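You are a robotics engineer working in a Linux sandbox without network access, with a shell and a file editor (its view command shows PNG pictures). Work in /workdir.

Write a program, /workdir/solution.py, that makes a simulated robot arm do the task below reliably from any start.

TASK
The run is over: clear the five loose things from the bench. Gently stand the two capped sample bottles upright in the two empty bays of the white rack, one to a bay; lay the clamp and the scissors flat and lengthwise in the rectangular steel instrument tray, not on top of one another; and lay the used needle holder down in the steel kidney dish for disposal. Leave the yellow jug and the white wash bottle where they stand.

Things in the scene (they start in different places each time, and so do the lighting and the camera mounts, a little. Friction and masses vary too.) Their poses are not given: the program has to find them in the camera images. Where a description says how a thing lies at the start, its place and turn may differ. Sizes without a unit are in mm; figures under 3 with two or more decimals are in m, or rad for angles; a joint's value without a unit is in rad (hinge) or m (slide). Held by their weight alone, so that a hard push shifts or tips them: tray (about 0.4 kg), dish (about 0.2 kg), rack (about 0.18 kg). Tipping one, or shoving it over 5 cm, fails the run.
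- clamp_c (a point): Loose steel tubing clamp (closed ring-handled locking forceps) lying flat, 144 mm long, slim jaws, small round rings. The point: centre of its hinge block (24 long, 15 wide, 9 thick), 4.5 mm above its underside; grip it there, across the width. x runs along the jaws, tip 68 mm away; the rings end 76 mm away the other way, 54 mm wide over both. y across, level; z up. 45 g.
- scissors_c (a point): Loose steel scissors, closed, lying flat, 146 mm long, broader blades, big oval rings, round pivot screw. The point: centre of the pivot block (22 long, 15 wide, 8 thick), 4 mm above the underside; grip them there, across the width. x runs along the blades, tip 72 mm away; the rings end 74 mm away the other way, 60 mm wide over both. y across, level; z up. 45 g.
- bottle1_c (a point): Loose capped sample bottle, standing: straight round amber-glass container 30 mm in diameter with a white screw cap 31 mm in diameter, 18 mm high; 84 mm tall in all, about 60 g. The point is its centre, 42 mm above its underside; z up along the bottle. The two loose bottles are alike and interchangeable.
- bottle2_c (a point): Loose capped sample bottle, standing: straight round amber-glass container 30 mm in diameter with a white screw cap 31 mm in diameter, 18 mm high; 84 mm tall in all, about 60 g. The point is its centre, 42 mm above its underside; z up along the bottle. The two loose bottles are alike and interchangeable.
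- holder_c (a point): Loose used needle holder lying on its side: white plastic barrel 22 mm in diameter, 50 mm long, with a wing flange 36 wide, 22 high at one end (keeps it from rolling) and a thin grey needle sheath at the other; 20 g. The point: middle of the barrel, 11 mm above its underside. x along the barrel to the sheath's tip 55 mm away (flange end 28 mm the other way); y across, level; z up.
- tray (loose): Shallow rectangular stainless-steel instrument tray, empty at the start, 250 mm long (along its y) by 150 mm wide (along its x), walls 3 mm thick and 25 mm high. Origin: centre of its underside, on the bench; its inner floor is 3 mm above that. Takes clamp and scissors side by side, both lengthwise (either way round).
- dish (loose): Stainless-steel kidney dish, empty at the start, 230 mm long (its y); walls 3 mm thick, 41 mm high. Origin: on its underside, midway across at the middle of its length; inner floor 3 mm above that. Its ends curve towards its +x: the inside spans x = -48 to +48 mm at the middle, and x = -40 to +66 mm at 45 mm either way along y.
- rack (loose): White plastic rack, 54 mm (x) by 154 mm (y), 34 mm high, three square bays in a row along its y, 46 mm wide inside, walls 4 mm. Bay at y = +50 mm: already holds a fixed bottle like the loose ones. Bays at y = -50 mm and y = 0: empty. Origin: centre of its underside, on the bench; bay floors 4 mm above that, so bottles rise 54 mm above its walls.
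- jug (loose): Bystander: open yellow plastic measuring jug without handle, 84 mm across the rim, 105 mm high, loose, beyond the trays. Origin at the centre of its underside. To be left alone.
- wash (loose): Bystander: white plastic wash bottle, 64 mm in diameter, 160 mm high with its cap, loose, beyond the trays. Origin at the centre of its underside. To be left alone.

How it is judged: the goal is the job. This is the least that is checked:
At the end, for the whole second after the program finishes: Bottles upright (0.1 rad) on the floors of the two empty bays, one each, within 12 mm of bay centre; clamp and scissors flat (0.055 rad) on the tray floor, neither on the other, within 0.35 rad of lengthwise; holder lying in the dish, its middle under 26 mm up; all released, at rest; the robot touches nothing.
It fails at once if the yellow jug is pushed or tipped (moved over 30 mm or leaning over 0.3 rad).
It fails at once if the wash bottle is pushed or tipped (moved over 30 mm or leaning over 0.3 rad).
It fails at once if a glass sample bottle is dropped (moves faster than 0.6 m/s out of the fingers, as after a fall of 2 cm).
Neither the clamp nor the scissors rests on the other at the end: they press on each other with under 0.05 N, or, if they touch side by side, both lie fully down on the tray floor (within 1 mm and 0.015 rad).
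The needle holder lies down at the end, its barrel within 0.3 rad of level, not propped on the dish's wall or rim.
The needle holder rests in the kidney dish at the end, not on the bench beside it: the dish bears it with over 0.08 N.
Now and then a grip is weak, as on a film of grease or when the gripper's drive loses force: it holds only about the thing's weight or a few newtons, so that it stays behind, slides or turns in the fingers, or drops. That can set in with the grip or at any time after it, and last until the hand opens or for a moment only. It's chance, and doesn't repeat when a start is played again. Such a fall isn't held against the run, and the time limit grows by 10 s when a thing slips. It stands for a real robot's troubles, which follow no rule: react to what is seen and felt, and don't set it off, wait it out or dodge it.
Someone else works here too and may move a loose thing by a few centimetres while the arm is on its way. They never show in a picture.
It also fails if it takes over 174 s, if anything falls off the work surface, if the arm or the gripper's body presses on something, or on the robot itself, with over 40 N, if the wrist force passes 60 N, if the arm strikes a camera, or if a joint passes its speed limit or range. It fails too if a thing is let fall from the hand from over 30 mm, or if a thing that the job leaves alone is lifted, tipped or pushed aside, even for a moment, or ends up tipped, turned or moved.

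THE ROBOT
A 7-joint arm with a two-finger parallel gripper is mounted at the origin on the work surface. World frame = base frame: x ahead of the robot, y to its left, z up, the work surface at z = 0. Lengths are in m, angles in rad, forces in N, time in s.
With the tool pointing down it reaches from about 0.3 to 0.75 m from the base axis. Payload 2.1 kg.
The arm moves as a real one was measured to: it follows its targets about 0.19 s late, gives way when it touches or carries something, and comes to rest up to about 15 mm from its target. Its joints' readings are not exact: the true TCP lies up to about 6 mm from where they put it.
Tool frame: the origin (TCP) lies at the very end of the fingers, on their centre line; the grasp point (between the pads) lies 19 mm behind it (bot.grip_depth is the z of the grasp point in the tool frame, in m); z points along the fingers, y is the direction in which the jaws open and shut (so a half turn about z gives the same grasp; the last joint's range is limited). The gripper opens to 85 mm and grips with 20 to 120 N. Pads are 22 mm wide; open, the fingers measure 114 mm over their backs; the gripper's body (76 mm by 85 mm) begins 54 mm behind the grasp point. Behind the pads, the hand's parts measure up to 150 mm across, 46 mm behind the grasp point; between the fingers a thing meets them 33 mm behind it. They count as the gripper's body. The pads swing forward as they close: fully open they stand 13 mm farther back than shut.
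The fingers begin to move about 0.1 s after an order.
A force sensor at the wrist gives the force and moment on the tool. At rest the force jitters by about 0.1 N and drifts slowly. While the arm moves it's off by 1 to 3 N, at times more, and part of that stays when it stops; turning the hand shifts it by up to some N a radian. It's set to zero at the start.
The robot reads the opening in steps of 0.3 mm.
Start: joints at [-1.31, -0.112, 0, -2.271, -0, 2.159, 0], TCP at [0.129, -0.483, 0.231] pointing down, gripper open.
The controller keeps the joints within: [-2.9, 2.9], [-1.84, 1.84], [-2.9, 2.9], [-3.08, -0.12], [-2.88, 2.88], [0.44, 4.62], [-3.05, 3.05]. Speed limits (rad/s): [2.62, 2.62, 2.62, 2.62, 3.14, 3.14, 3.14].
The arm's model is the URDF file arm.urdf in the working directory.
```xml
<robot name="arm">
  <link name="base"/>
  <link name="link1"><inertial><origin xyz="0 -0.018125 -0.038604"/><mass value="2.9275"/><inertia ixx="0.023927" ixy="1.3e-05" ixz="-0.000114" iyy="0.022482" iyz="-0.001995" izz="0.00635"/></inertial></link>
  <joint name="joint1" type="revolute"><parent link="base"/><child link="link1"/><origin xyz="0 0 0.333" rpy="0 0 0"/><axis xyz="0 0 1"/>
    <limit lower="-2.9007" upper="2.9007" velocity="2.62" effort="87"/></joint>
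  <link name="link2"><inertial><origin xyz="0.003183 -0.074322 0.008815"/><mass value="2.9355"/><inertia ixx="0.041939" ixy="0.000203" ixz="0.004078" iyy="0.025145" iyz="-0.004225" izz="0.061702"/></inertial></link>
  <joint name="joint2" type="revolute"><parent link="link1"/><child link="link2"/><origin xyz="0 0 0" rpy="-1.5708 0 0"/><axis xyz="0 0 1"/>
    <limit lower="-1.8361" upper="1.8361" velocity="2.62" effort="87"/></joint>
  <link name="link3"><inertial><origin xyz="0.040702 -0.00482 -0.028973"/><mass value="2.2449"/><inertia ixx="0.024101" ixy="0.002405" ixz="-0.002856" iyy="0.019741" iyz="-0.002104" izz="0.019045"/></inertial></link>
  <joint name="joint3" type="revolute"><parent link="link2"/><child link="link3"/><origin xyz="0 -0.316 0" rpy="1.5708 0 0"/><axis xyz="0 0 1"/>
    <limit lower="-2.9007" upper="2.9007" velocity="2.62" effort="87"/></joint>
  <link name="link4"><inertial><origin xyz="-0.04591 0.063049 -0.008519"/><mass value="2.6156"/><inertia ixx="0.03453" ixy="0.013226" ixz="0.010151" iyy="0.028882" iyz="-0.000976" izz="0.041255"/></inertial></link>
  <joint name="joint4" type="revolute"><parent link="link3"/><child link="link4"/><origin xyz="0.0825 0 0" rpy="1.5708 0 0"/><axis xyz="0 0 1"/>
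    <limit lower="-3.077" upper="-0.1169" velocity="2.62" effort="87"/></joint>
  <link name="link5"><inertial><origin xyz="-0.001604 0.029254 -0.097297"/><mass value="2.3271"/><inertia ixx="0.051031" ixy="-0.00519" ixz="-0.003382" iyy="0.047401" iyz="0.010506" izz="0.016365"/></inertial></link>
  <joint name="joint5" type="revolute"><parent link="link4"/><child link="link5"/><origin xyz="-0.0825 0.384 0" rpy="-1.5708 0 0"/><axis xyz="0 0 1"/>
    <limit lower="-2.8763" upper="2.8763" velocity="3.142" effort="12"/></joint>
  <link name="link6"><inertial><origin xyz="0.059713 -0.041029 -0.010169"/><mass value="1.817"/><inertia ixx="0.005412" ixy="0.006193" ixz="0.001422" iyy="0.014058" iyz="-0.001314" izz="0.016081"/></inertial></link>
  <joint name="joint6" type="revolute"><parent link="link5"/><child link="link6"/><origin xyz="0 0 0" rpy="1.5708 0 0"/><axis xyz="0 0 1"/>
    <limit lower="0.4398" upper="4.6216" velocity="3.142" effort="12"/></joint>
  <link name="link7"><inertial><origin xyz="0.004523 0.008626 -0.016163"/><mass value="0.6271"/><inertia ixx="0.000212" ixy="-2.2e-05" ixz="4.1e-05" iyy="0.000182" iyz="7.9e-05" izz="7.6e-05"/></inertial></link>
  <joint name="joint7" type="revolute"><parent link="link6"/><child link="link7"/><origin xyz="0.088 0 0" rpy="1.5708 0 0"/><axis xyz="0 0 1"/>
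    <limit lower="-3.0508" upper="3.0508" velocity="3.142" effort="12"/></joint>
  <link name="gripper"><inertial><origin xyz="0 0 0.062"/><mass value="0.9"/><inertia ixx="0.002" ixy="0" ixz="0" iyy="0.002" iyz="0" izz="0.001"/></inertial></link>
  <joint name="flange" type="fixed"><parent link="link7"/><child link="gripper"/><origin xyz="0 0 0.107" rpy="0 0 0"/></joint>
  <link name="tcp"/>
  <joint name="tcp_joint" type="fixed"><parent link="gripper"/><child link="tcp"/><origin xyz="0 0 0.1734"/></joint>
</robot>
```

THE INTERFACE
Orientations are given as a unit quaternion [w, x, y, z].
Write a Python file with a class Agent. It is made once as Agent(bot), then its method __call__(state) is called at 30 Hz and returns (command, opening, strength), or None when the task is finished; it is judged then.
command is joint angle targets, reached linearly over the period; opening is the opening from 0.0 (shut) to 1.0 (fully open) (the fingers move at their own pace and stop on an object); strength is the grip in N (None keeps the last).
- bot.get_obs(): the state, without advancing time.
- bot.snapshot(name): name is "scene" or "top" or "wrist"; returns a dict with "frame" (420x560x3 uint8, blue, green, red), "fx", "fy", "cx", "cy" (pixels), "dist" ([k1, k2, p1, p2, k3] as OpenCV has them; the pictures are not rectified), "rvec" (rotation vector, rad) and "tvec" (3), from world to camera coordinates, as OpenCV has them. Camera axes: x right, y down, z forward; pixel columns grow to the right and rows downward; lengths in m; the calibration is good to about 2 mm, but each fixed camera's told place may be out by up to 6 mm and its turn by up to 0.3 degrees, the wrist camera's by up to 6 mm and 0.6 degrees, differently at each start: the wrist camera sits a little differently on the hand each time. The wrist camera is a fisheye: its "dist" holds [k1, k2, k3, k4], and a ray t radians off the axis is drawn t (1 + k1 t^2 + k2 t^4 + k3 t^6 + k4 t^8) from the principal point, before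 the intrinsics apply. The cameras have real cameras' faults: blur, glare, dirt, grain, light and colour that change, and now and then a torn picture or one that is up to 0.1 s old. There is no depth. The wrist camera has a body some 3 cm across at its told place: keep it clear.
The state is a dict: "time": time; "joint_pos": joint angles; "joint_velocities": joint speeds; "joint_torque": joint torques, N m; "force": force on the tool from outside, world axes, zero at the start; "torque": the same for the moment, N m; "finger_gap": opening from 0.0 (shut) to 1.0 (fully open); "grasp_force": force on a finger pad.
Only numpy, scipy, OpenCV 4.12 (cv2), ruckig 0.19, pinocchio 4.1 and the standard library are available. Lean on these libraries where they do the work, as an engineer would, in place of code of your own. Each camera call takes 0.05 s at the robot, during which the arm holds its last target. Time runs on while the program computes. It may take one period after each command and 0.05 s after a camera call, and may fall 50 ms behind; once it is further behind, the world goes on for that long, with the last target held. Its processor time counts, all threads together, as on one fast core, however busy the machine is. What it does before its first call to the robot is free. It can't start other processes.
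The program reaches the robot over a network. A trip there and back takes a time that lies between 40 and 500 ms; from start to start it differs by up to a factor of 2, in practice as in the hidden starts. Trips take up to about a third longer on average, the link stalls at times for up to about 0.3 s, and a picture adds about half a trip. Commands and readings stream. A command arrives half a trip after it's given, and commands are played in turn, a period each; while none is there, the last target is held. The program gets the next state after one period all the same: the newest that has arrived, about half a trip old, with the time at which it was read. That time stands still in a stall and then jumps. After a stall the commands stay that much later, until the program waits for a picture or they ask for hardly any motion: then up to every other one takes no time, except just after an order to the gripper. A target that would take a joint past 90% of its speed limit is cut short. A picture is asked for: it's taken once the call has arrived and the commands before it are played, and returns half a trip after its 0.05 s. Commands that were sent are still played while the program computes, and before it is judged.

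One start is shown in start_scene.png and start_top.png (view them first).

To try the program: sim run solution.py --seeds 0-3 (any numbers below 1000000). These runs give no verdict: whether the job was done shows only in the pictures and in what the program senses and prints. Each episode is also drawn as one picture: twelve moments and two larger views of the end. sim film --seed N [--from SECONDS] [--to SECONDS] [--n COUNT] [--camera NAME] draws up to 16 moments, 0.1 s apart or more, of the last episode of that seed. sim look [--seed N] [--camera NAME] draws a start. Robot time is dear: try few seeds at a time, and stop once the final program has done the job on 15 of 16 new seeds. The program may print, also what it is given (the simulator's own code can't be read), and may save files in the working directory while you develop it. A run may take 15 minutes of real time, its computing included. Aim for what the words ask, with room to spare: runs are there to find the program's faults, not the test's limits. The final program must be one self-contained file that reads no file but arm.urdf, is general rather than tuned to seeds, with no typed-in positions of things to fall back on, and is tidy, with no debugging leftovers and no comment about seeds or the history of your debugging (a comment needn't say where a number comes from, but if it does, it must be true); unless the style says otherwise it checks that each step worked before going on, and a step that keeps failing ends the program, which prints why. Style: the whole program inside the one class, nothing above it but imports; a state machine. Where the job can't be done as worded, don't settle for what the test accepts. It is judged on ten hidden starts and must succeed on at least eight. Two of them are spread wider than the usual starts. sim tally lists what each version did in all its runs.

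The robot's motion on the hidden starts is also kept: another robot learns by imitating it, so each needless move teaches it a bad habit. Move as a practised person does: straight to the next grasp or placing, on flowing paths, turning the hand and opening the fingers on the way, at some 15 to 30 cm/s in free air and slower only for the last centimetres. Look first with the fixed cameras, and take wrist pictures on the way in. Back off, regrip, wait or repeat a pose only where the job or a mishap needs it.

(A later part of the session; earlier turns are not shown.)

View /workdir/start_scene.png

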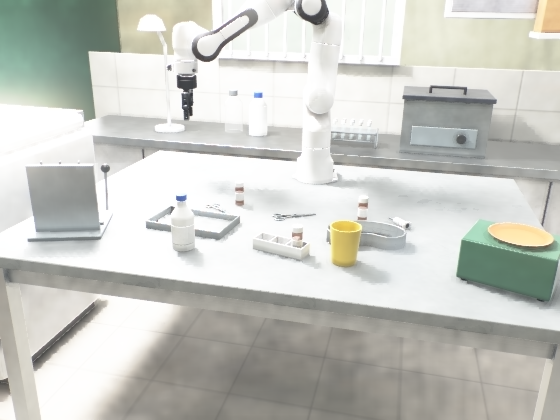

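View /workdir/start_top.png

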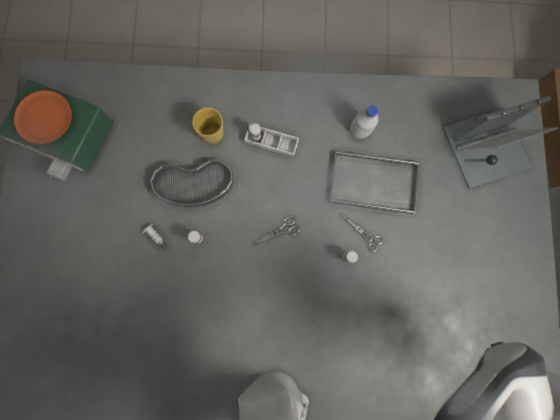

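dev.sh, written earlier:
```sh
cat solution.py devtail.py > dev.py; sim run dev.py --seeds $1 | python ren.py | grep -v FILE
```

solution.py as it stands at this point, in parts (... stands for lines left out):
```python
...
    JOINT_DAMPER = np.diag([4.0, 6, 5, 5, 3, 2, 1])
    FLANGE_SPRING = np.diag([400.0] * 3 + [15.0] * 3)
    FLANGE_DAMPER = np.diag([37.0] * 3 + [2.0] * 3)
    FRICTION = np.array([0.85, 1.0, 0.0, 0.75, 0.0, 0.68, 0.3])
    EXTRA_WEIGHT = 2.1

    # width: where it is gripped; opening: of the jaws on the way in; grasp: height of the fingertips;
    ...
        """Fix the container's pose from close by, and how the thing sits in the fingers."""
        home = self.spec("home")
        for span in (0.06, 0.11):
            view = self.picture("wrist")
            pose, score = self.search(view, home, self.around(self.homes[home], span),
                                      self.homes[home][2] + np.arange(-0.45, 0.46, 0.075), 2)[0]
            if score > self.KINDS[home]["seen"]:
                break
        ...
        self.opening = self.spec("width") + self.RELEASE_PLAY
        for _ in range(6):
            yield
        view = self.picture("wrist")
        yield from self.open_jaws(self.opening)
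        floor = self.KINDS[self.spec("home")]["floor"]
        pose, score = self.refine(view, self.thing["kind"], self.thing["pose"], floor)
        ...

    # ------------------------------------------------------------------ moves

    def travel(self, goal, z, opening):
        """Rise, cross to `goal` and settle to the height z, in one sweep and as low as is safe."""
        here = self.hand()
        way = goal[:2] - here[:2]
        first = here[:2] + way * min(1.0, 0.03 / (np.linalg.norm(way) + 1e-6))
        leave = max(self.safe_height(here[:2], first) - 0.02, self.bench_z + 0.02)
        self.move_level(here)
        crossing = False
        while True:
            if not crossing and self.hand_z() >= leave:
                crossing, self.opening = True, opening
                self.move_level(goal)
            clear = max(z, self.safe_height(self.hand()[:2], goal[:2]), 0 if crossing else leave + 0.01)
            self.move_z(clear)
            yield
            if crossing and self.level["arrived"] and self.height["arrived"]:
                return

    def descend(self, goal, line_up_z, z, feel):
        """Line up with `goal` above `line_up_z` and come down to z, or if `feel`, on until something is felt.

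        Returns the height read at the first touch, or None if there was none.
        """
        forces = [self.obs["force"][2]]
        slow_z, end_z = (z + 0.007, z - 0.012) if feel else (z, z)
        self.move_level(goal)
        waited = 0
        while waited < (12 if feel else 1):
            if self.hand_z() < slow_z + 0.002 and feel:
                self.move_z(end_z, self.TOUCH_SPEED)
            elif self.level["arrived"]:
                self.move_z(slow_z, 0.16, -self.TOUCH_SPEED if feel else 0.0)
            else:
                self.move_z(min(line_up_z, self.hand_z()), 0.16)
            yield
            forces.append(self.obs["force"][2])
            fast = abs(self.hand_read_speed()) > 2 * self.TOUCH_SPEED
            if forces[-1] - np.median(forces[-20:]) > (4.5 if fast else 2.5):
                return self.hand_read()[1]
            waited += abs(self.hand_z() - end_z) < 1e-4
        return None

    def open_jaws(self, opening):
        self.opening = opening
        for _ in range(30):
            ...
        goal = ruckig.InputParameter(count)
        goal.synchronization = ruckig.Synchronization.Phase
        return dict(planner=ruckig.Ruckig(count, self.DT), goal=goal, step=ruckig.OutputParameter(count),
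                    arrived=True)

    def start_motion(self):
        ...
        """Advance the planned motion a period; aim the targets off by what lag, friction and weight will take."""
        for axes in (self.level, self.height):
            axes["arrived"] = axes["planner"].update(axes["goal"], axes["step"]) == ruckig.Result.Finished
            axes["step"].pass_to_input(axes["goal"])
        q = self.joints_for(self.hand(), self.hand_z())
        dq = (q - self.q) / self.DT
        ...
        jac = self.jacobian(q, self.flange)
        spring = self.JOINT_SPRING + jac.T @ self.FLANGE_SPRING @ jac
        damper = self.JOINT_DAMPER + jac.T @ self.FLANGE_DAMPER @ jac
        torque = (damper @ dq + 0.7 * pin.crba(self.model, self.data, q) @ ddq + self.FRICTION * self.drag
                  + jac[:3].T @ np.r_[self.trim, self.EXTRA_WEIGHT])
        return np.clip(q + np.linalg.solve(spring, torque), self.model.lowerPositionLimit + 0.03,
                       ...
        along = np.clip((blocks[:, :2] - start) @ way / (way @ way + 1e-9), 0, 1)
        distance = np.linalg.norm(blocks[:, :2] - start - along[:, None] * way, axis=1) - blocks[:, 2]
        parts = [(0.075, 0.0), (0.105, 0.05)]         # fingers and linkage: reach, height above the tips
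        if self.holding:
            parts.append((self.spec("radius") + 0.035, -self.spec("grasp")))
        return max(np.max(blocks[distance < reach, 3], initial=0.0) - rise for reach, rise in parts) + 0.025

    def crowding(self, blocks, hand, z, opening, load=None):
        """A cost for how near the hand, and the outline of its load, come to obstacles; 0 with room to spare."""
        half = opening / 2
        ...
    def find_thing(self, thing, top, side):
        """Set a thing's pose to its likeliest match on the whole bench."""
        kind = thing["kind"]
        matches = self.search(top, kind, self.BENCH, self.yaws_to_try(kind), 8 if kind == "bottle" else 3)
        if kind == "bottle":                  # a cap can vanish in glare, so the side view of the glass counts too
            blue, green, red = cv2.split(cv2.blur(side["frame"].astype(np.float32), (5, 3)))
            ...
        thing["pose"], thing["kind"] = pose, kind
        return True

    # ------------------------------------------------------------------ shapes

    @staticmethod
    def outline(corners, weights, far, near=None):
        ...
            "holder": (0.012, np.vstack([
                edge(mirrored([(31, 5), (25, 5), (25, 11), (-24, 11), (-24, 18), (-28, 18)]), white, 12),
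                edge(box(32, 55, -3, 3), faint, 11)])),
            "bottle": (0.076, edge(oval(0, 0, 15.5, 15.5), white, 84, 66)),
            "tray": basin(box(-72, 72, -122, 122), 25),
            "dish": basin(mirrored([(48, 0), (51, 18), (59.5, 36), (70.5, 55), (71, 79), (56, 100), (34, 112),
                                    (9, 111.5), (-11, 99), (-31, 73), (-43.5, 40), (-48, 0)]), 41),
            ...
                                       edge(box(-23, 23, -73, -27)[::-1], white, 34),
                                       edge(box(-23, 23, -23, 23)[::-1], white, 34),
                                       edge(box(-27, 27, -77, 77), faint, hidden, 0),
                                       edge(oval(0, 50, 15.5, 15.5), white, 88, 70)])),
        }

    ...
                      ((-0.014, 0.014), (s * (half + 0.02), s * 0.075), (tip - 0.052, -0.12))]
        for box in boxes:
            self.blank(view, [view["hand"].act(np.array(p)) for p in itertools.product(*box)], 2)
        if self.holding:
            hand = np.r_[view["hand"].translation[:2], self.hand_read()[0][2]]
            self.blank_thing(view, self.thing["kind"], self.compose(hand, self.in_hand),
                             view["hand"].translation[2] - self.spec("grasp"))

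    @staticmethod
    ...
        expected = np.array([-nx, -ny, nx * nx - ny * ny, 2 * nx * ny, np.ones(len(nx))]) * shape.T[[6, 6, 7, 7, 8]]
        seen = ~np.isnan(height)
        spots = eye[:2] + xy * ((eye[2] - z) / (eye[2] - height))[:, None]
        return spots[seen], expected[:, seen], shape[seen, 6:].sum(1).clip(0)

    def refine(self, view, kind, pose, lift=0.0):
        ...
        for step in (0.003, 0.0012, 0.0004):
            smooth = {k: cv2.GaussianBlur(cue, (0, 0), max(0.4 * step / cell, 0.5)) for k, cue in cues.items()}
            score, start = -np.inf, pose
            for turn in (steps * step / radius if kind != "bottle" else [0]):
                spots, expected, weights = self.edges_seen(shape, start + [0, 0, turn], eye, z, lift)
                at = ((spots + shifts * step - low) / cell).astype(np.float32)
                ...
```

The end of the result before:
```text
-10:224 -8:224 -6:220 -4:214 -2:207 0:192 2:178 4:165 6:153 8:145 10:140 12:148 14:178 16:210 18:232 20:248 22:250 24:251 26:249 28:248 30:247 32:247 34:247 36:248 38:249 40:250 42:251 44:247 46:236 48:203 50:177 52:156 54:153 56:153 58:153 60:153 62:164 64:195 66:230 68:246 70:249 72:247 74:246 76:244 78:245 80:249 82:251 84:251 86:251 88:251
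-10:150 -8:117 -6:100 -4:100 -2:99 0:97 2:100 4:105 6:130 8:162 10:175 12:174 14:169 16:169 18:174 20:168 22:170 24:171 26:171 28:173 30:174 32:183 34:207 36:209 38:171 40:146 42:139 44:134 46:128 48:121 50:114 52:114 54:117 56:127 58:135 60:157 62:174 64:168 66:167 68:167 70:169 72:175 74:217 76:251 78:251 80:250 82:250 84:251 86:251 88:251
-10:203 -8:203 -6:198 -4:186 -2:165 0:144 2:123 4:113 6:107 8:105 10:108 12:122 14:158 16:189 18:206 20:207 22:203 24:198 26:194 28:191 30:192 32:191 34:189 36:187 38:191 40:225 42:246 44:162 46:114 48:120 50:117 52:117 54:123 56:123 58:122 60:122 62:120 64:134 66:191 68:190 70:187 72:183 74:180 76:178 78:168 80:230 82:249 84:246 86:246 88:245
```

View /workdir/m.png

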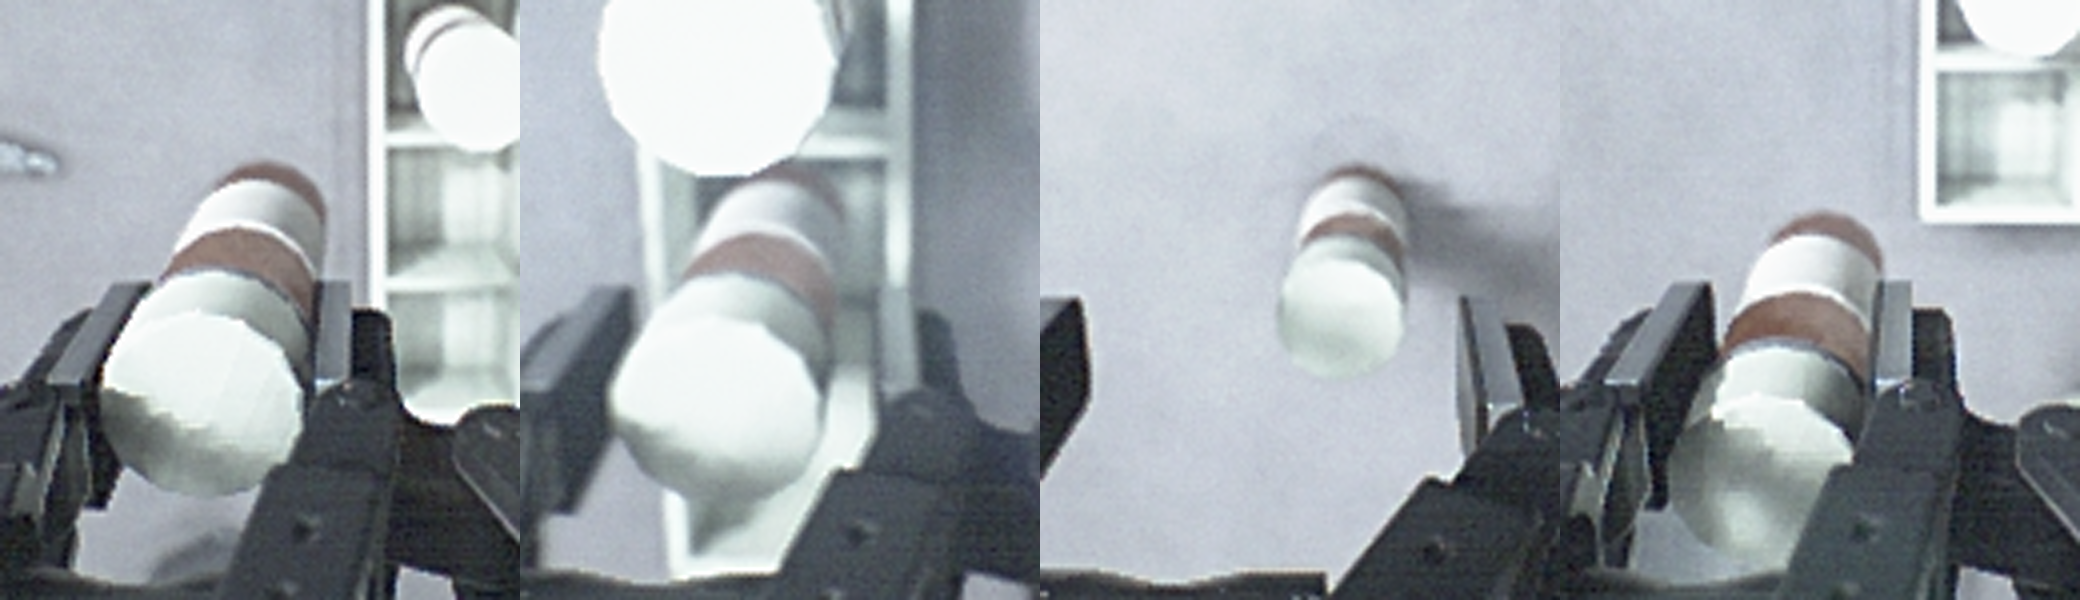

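```bash
cd /workdir; cat > ed.py <<'E'
import re
class Ed:
    def __init__(s,f='solution.py'): s.f=f; s.t=open(f).read()
    def r(s,a,b):
        assert s.t.count(a)==1,(s.t.count(a),a); s.t=s.t.replace(a,b)
    def m(s,name,new):
        "replace a whole method"
        m=re.search(r'(    @staticmethod\n)?    def '+name+r'\(.*?(?=\n\n    (def |@|# ---)|\Z)',s.t,re.S); assert m,name
        s.t=s.t[:m.start()]+new.strip('\n')+s.t[m.end():]
    def w(s): open(s.f,'w').write(s.t.rstrip('\n').replace('\n\n\n    ','\n\n    ')+'\n')
E
python - <<'E'
from ed import Ed
e=Ed()
e.r('''            "bottle": (0.076, edge(oval(0, 0, 15.5, 15.5), white, 84, 66)),
''','''            "cap": (0.076, edge(cap, white, 84, 66)),
            "bottle": (0.066, np.vstack([edge(cap, (0.4, 0.3, 0), 84)] + [      # then cap, label and foot
                edge(oval(0, 0, 15, 15), (weight, 0, 0), hidden, z)
                for z, weight in ((65, 1.0), (46, -1.0), (14, 0.7), (0, -0.5))])),
''')
e.r('''        return {
            "clamp"''','''        cap = oval(0, 0, 15.5, 15.5)
        return {
            "clamp"''')
e.r("edge(oval(0, 50, 15.5, 15.5), white, 88, 70)","edge(cap + [0, 50], white, 88, 70)")
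e.r("shape[seen, 6:].sum(1).clip(0)","np.abs(shape[seen, 6]) + shape[seen, 7:].sum(1).clip(0)")
e.r('if kind != "bottle" else [0]','if kind not in ("bottle", "cap") else [0]')
e.r('''self.search(top, kind, self.BENCH, self.yaws_to_try(kind), 8 if kind == "bottle" else 3)''','''self.search(top, "cap" if kind == "bottle" else kind, self.BENCH, self.yaws_to_try(kind),
                              8 if kind == "bottle" else 4)''')
e.r('''        if self.holding:
            hand = np.r_[view["hand"].translation[:2], self.hand_read()[0][2]]
            self.blank_thing(view, self.thing["kind"], self.compose(hand, self.in_hand),
                             view["hand"].translation[2] - self.spec("grasp"))
''','')
e.r('''            view = self.picture("wrist")
            pose, score = self.search(view, home''','''            view = self.picture("wrist")
            self.check_load(view)
            pose, score = self.search(view, home''')
e.r('''    # ------------------------------------------------------------------ shapes
''','''    def check_load(self, view):
        """Update how the thing sits in the fingers, and blank it out of the wrist view."""
        kind, frame = self.thing["kind"], view["hand"]
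        hand = np.r_[frame.translation[:2], np.arctan2(frame.rotation[1, 0], frame.rotation[0, 0])]
        lift = frame.translation[2] - self.grasp_z
        fits = [(*self.refine(view, kind, self.compose(hand, self.in_hand + [shift, 0, 0]), lift - sunk), sunk)
                for shift in (0.0, -0.012, 0.012) for sunk in ((0.0, 0.008, 0.016, 0.024) if kind == "bottle" else (0.0,))]
        pose, score, sunk = max(fits, key=lambda fit: fit[1])
        print("load", kind, round(score, 2), sunk, (self.relative(hand, pose) * 1e3).round(1), (self.in_hand * 1e3).round(1))
        if score > self.spec("seen"):
            self.in_hand[0] = self.relative(hand, pose)[0]
        self.blank_thing(view, kind, self.compose(hand, self.in_hand), lift - sunk)

    # ------------------------------------------------------------------ shapes
''')
e.m('travel','''
    def travel(self, goal, z, opening):
        """Rise, cross to `goal` and settle to the height z, in one arc that clears all on the way."""
        here = self.hand()
        way = goal[:2] - here[:2]
        length = np.linalg.norm(way) + 1e-6
        leave = self.safe_height(here[:2], here[:2] + way * min(1.0, 0.03 / length)) - 0.02
        crest = max(z, self.safe_height(here[:2], goal[:2])) + min(0.025, 0.08 * length)
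        self.move_level(here)
        self.move_z(max(crest, self.hand_z()))
        while self.hand_z() < leave:
            yield
        self.move_level(goal)
        self.opening, aim = opening, None
        while not (aim is not None and self.level["arrived"] and self.height["arrived"]):
            yield
            clear = max(z, self.safe_height(self.hand()[:2], goal[:2]))
            if clear != aim and (aim is not None or self.height["arrived"]):
                aim, time = clear, max(self.level["time_left"] - 0.2, 0.25)
                self.move_z(aim, np.clip(abs(self.hand_z() - aim) / time, 0.01, 0.2))
''')
e.m('descend','''
    def descend(self, goal, line_up_z, z, feel):
        """Line up with `goal` above `line_up_z` and come down to z, or if `feel`, on until something is felt.

        Returns the height read at the first touch, or None if there was none.
        """
        self.move_level(goal)
        yield
        while self.level["time_left"] > 0.25 + max(self.hand_z() - line_up_z, 0.0) / 0.17:
            yield
        forces, waited = [self.obs["force"][2]], 0
        self.move_z(z, 0.13)
        while waited < (24 if feel else 1):
            if feel and self.hand_z() > z - 0.011:
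                self.sink(np.clip(3.0 * (self.hand_z() - z - 0.003), self.TOUCH_SPEED, 0.17))
            elif feel:
                self.sink(0.0)
            yield
            forces.append(self.obs["force"][2])
            fast = abs(self.hand_read_speed()) > 2 * self.TOUCH_SPEED
            if forces[-1] - np.median(forces[-20:]) > (4.5 if fast else 2.5):
                return self.hand_read()[1]
            waited += self.hand_z() <= z - 0.011 if feel else self.height["arrived"]
        return None
''')
e.m('move_z','''
    def move_z(self, z, speed=0.22):
        goal = self.height["goal"]
        goal.control_interface = ruckig.ControlInterface.Position
        goal.target_position, goal.target_velocity = [z], [0.0]
        goal.max_velocity, goal.max_acceleration, goal.max_jerk = [speed], [0.8], [5.0]
        self.height["arrived"] = False

    def sink(self, speed):
        goal = self.height["goal"]
        goal.control_interface, goal.target_velocity = ruckig.ControlInterface.Velocity, [-speed]
''')
e.r('''            axes["step"].pass_to_input''','''            axes["time_left"] = axes["step"].trajectory.duration - axes["step"].time
            axes["step"].pass_to_input''')
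e.r("arrived=True)","arrived=True, time_left=0.0)")
e.r("0.7 * pin.crba(self.model, self.data, q) @ ddq","(pin.crba(self.model, self.data, q) + self.ROTORS) @ ddq")
e.r("    EXTRA_WEIGHT","    ROTORS = np.diag([0.12, 0.3, 0.1, 0.05, 0.05, 0.05, 0.04])\n    EXTRA_WEIGHT")
e.r("FRICTION = np.array([0.85, 1.0, 0.0, 0.75, 0.0, 0.68, 0.3])","FRICTION = np.array([0.8, 0.95, 0.0, 0.72, 0.0, 0.66, 0.29])")
e.r("self.move_level(here)\n        self.move_z(max(crest","self.move_level(here)\n        self.move_z(max(crest")
e.w()
E
sed -i 's/f\[p\[.clear.\]==0\]\*\[1,.8,1\]+\[20,0,20\]/f[p["clear"]==0]*[1,.85,1]/; s/g=.i. if k in(.clamp.,.scissors.) else k/g="i" if k in("clamp","scissors") else k/' show.py
bash dev.sh 1; python show.py 1
```

View /workdir/m.png

View /workdir/m1.png

```text
seed 1: ran (52.39 s, 0.93 s of it while the program computed)
  peaks (forces smoothed over 0.04 s; joint_speed as a share of its limit): {'wrist_N': 18.87, 'joint_speed': 0.54}
  printed:
    load bottle 0.58 0.0 [-1.2 -1.2  0. ] [-0.4  0.   0. ]
    load bottle 0.58 0.0 [-2.9 -1.2  0. ] [-1.7  0.   0. ]
    load scissors 0.35 0.0 [ -2.3  -2.1 -62. ] [-1.6  0.   0. ]
    load holder 0.27 0.0 [ -1.2  -6.  -47.3] [-0.4  0.   0. ]
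    load clamp 0.19 0.0 [  -11.1    -6.5 -3084. ] [-4.0000e-01  0.0000e+00 -3.1416e+03]
    49.7 s: all five things are put away.
seed 1 drawn, picture: /workdir/pics/film_35_1.png
1 run
mount [ 3.4 -1.6 -0.8 -3.7]
  0.9 choose   None [-0. -0.] z 230.1 ref 230.1 tilt [-0.6  2.4] [ 0.1 -0.1 -0.1] gap 85.1 0
  0.9 approach bottle [-0. -0.] z 230.1 ref 230.1 tilt [-0.6  2.4] [ 0.1 -0.1 -0.1] gap 85.1 0
  3.3 sight    bottle [ 1.3 -0.2] z 118.3 ref 119.0 tilt [-4.6  2.9] [-0.1 -0.1 -0.1] gap 66.0 0
  3.7 reach    bottle [ 1.3 -0.2] z 118.3 ref 119.0 tilt [-4.6  2.9] [-0.1 -0.1 -0.1] gap 66.0 0
  4.6 grip     bottle [ 0.4 -0.4] z 68.1 ref 54.0 tilt [-6.5  4.5] [ 0.7 -0.1 -0. ] gap 66.0 0
  5.3 carry    bottle [ 0.3 -0.4] z 52.7 ref 54.0 tilt [-3.3  2.5] [-0.3  0.2  1.9] gap 29.6 34
  7.3 aim      bottle [-0.3  0.3] z 152.6 ref 154.0 tilt [-3.4  0.7] [-0.1 -0.  -0.7] gap 29.6 35
  7.7 lower    bottle [-0.3  0.3] z 152.6 ref 154.0 tilt [-3.4  0.7] [-0.1 -0.  -0.7] gap 29.6 35
  9.5 release  bottle [-1.2 -0.3] z 58.0 ref 50.2 tilt [-5.7  1.3] [-1.1  0.8  9.4] gap 29.6 35
 10.1 choose   bottle [-0.4 -0.4] z 56.5 ref 53.3 tilt [-2.3  0.9] [ 0.1 -0.1  0. ] gap 44.9 0
 10.1 approach bottle [-0.4 -0.4] z 56.5 ref 53.3 tilt [-2.3  0.9] [ 0.1 -0.1  0. ] gap 44.9 0
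 12.8 sight    bottle [-0.3 -1. ] z 118.6 ref 119.0 tilt [-5.8 -4.6] [-0.1 -0.2  0.3] gap 66.0 0
 13.1 reach    bottle [-0.3 -1. ] z 118.6 ref 119.0 tilt [-5.8 -4.6] [-0.1 -0.2  0.3] gap 66.0 0
 14.1 grip     bottle [ 0.1 -2.3] z 67.6 ref 54.0 tilt [-8.3 -6.3] [ 0.  -0.2  0.2] gap 66.0 0
 14.8 carry    bottle [ 0.9 -1.6] z 53.3 ref 54.0 tilt [-4.6 -3.4] [-0.  -0.2  0.6] gap 29.6 35
 17.5 aim      bottle [-0.6 -0.6] z 152.6 ref 154.0 tilt [-6.4  0.5] [ 0.  -0.  -0.5] gap 29.6 35
 17.9 lower    bottle [-0.6 -0.6] z 152.6 ref 154.0 tilt [-6.4  0.5] [ 0.  -0.  -0.5] gap 29.6 35
 19.7 release  bottle [-1.   0.1] z 58.1 ref 49.8 tilt [-5.2  0. ] [-2.2  1.3 12.4] gap 29.6 36
 20.2 choose   bottle [-0.1  0.1] z 56.6 ref 53.0 tilt [-1.7 -0.6] [ 0.1 -0.1  0. ] gap 44.9 0
 20.2 approach scissors [-0.1  0.1] z 56.6 ref 53.0 tilt [-1.7 -0.6] [ 0.1 -0.1  0. ] gap 44.9 0
 22.1 sight    scissors [ 1.7 -0.1] z 98.7 ref 100.0 tilt [-2.8  0. ] [0.2 0.6 0.2] gap 41.9 0
 22.5 reach    scissors [ 1.7 -0.1] z 98.7 ref 100.0 tilt [-2.8  0. ] [0.2 0.6 0.2] gap 41.9 0
 24.3 grip     scissors [ 0.3 -1.2] z -0.3 ref -8.3 tilt [-2.5 -0.2] [-8.3  1.6 19.2] gap 41.9 10
 24.9 carry    scissors [ 0.7 -5.7] z 2.4 ref 1.2 tilt [ 1.8 -1.7] [ 0.4  0.9 -0.4] gap 13.7 36
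 26.9 aim      scissors [ 0.7 -0.9] z 99.1 ref 100.0 tilt [-3.1 -1.9] [-0.1 -0.  -0.4] gap 13.7 36
 27.4 lower    scissors [ 0.7 -0.9] z 99.1 ref 100.0 tilt [-3.1 -1.9] [-0.1 -0.  -0.4] gap 13.7 36
 29.2 release  scissors [ 0. -2.] z 6.4 ref -2.1 tilt [-4.9 -2.5] [-3.2 -0.8 11.3] gap 13.7 39
 29.8 choose   scissors [ 1.4 -0.6] z 6.5 ref 1.2 tilt [-1.5 -0.1] [-0.  -0.1 -0.1] gap 29.0 0
 29.8 approach holder [ 1.4 -0.6] z 6.5 ref 1.2 tilt [-1.5 -0.1] [-0.  -0.1 -0.1] gap 29.0 0
 31.5 sight    holder [-0.1 -0.7] z 97.8 ref 100.0 tilt [-8. -5.] [-0.2 -0.1  0.3] gap 47.9 0
 31.8 reach    holder [-0.1 -0.7] z 97.8 ref 100.0 tilt [-8. -5.] [-0.2 -0.1  0.3] gap 47.9 0
 33.6 grip     holder [ 1.1 -0.7] z -1.5 ref -9.5 tilt [-5.3 -2.4] [-9.4 -4.1 20.1] gap 47.9 10
 34.2 carry    holder [ 2.2 -0.5] z 2.5 ref -0.0 tilt [1.9 1. ] [-0.4 -0.5  0.1] gap 20.5 36
 36.8 aim      holder [ 0.2 -0.5] z 100.4 ref 100.0 tilt [-1.  -1.6] [ 0.3  0.1 -0.2] gap 20.5 36
 37.2 lower    holder [ 0.2 -0.5] z 100.4 ref 100.0 tilt [-1.  -1.6] [ 0.3  0.1 -0.2] gap 20.5 36
 38.9 release  holder [-0.7 -0.9] z 6.5 ref -2.0 tilt [-3.8 -0.1] [-2.   1.8  9.3] gap 20.5 38
 39.5 choose   holder [ 1.7 -1.7] z 5.9 ref 1.3 tilt [ 2.4 -2.8] [-0.2  0.2  0.2] gap 36.1 0
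 39.5 approach clamp [ 1.7 -1.7] z 5.9 ref 1.3 tilt [ 2.4 -2.8] [-0.2  0.2  0.2] gap 36.1 0
 41.5 sight    clamp [ 1.2 -0.8] z 98.6 ref 100.0 tilt [-3.3  1. ] [0.4 1.  0.2] gap 41.9 0
 41.8 reach    clamp [ 1.2 -0.8] z 98.6 ref 100.0 tilt [-3.3  1. ] [0.4 1.  0.2] gap 41.9 0
 43.5 grip     clamp [-0.1 -0.5] z -0.1 ref -8.4 tilt [-2.4  0.8] [-6.2  4.2 20.5] gap 41.9 11
 44.1 carry    clamp [ 1.  -3.6] z 2.8 ref 1.4 tilt [ 3.8 -4.4] [0.3 1.1 0.1] gap 13.7 37
 47.0 aim      clamp [-0.  -0.9] z 99.3 ref 100.0 tilt [-2.9 -2.7] [-0.  -0.3 -0.3] gap 13.7 37
 47.4 lower    clamp [-0.  -0.9] z 99.3 ref 100.0 tilt [-2.9 -2.7] [-0.  -0.3 -0.3] gap 13.7 37
 49.1 release  clamp [-0.2  0. ] z 6.4 ref -1.7 tilt [-4.5 -3.1] [-0.7 -0.5  2.4] gap 13.7 38
 49.7 choose   clamp [1.7 1.3] z 6.0 ref 1.5 tilt [ 0.4 -1.1] [-0.3 -0.2  0.2] gap 29.0 0
 49.7 finish   clamp [1.7 1.3] z 6.0 ref 1.5 tilt [ 0.4 -1.1] [-0.3 -0.2  0.2] gap 29.0 0
 50.4 done     clamp [3.5 2. ] z 51.3 ref 69.0 tilt [ 3.  -0.2] [0.1 0.  0.6] gap 29.0 0
```

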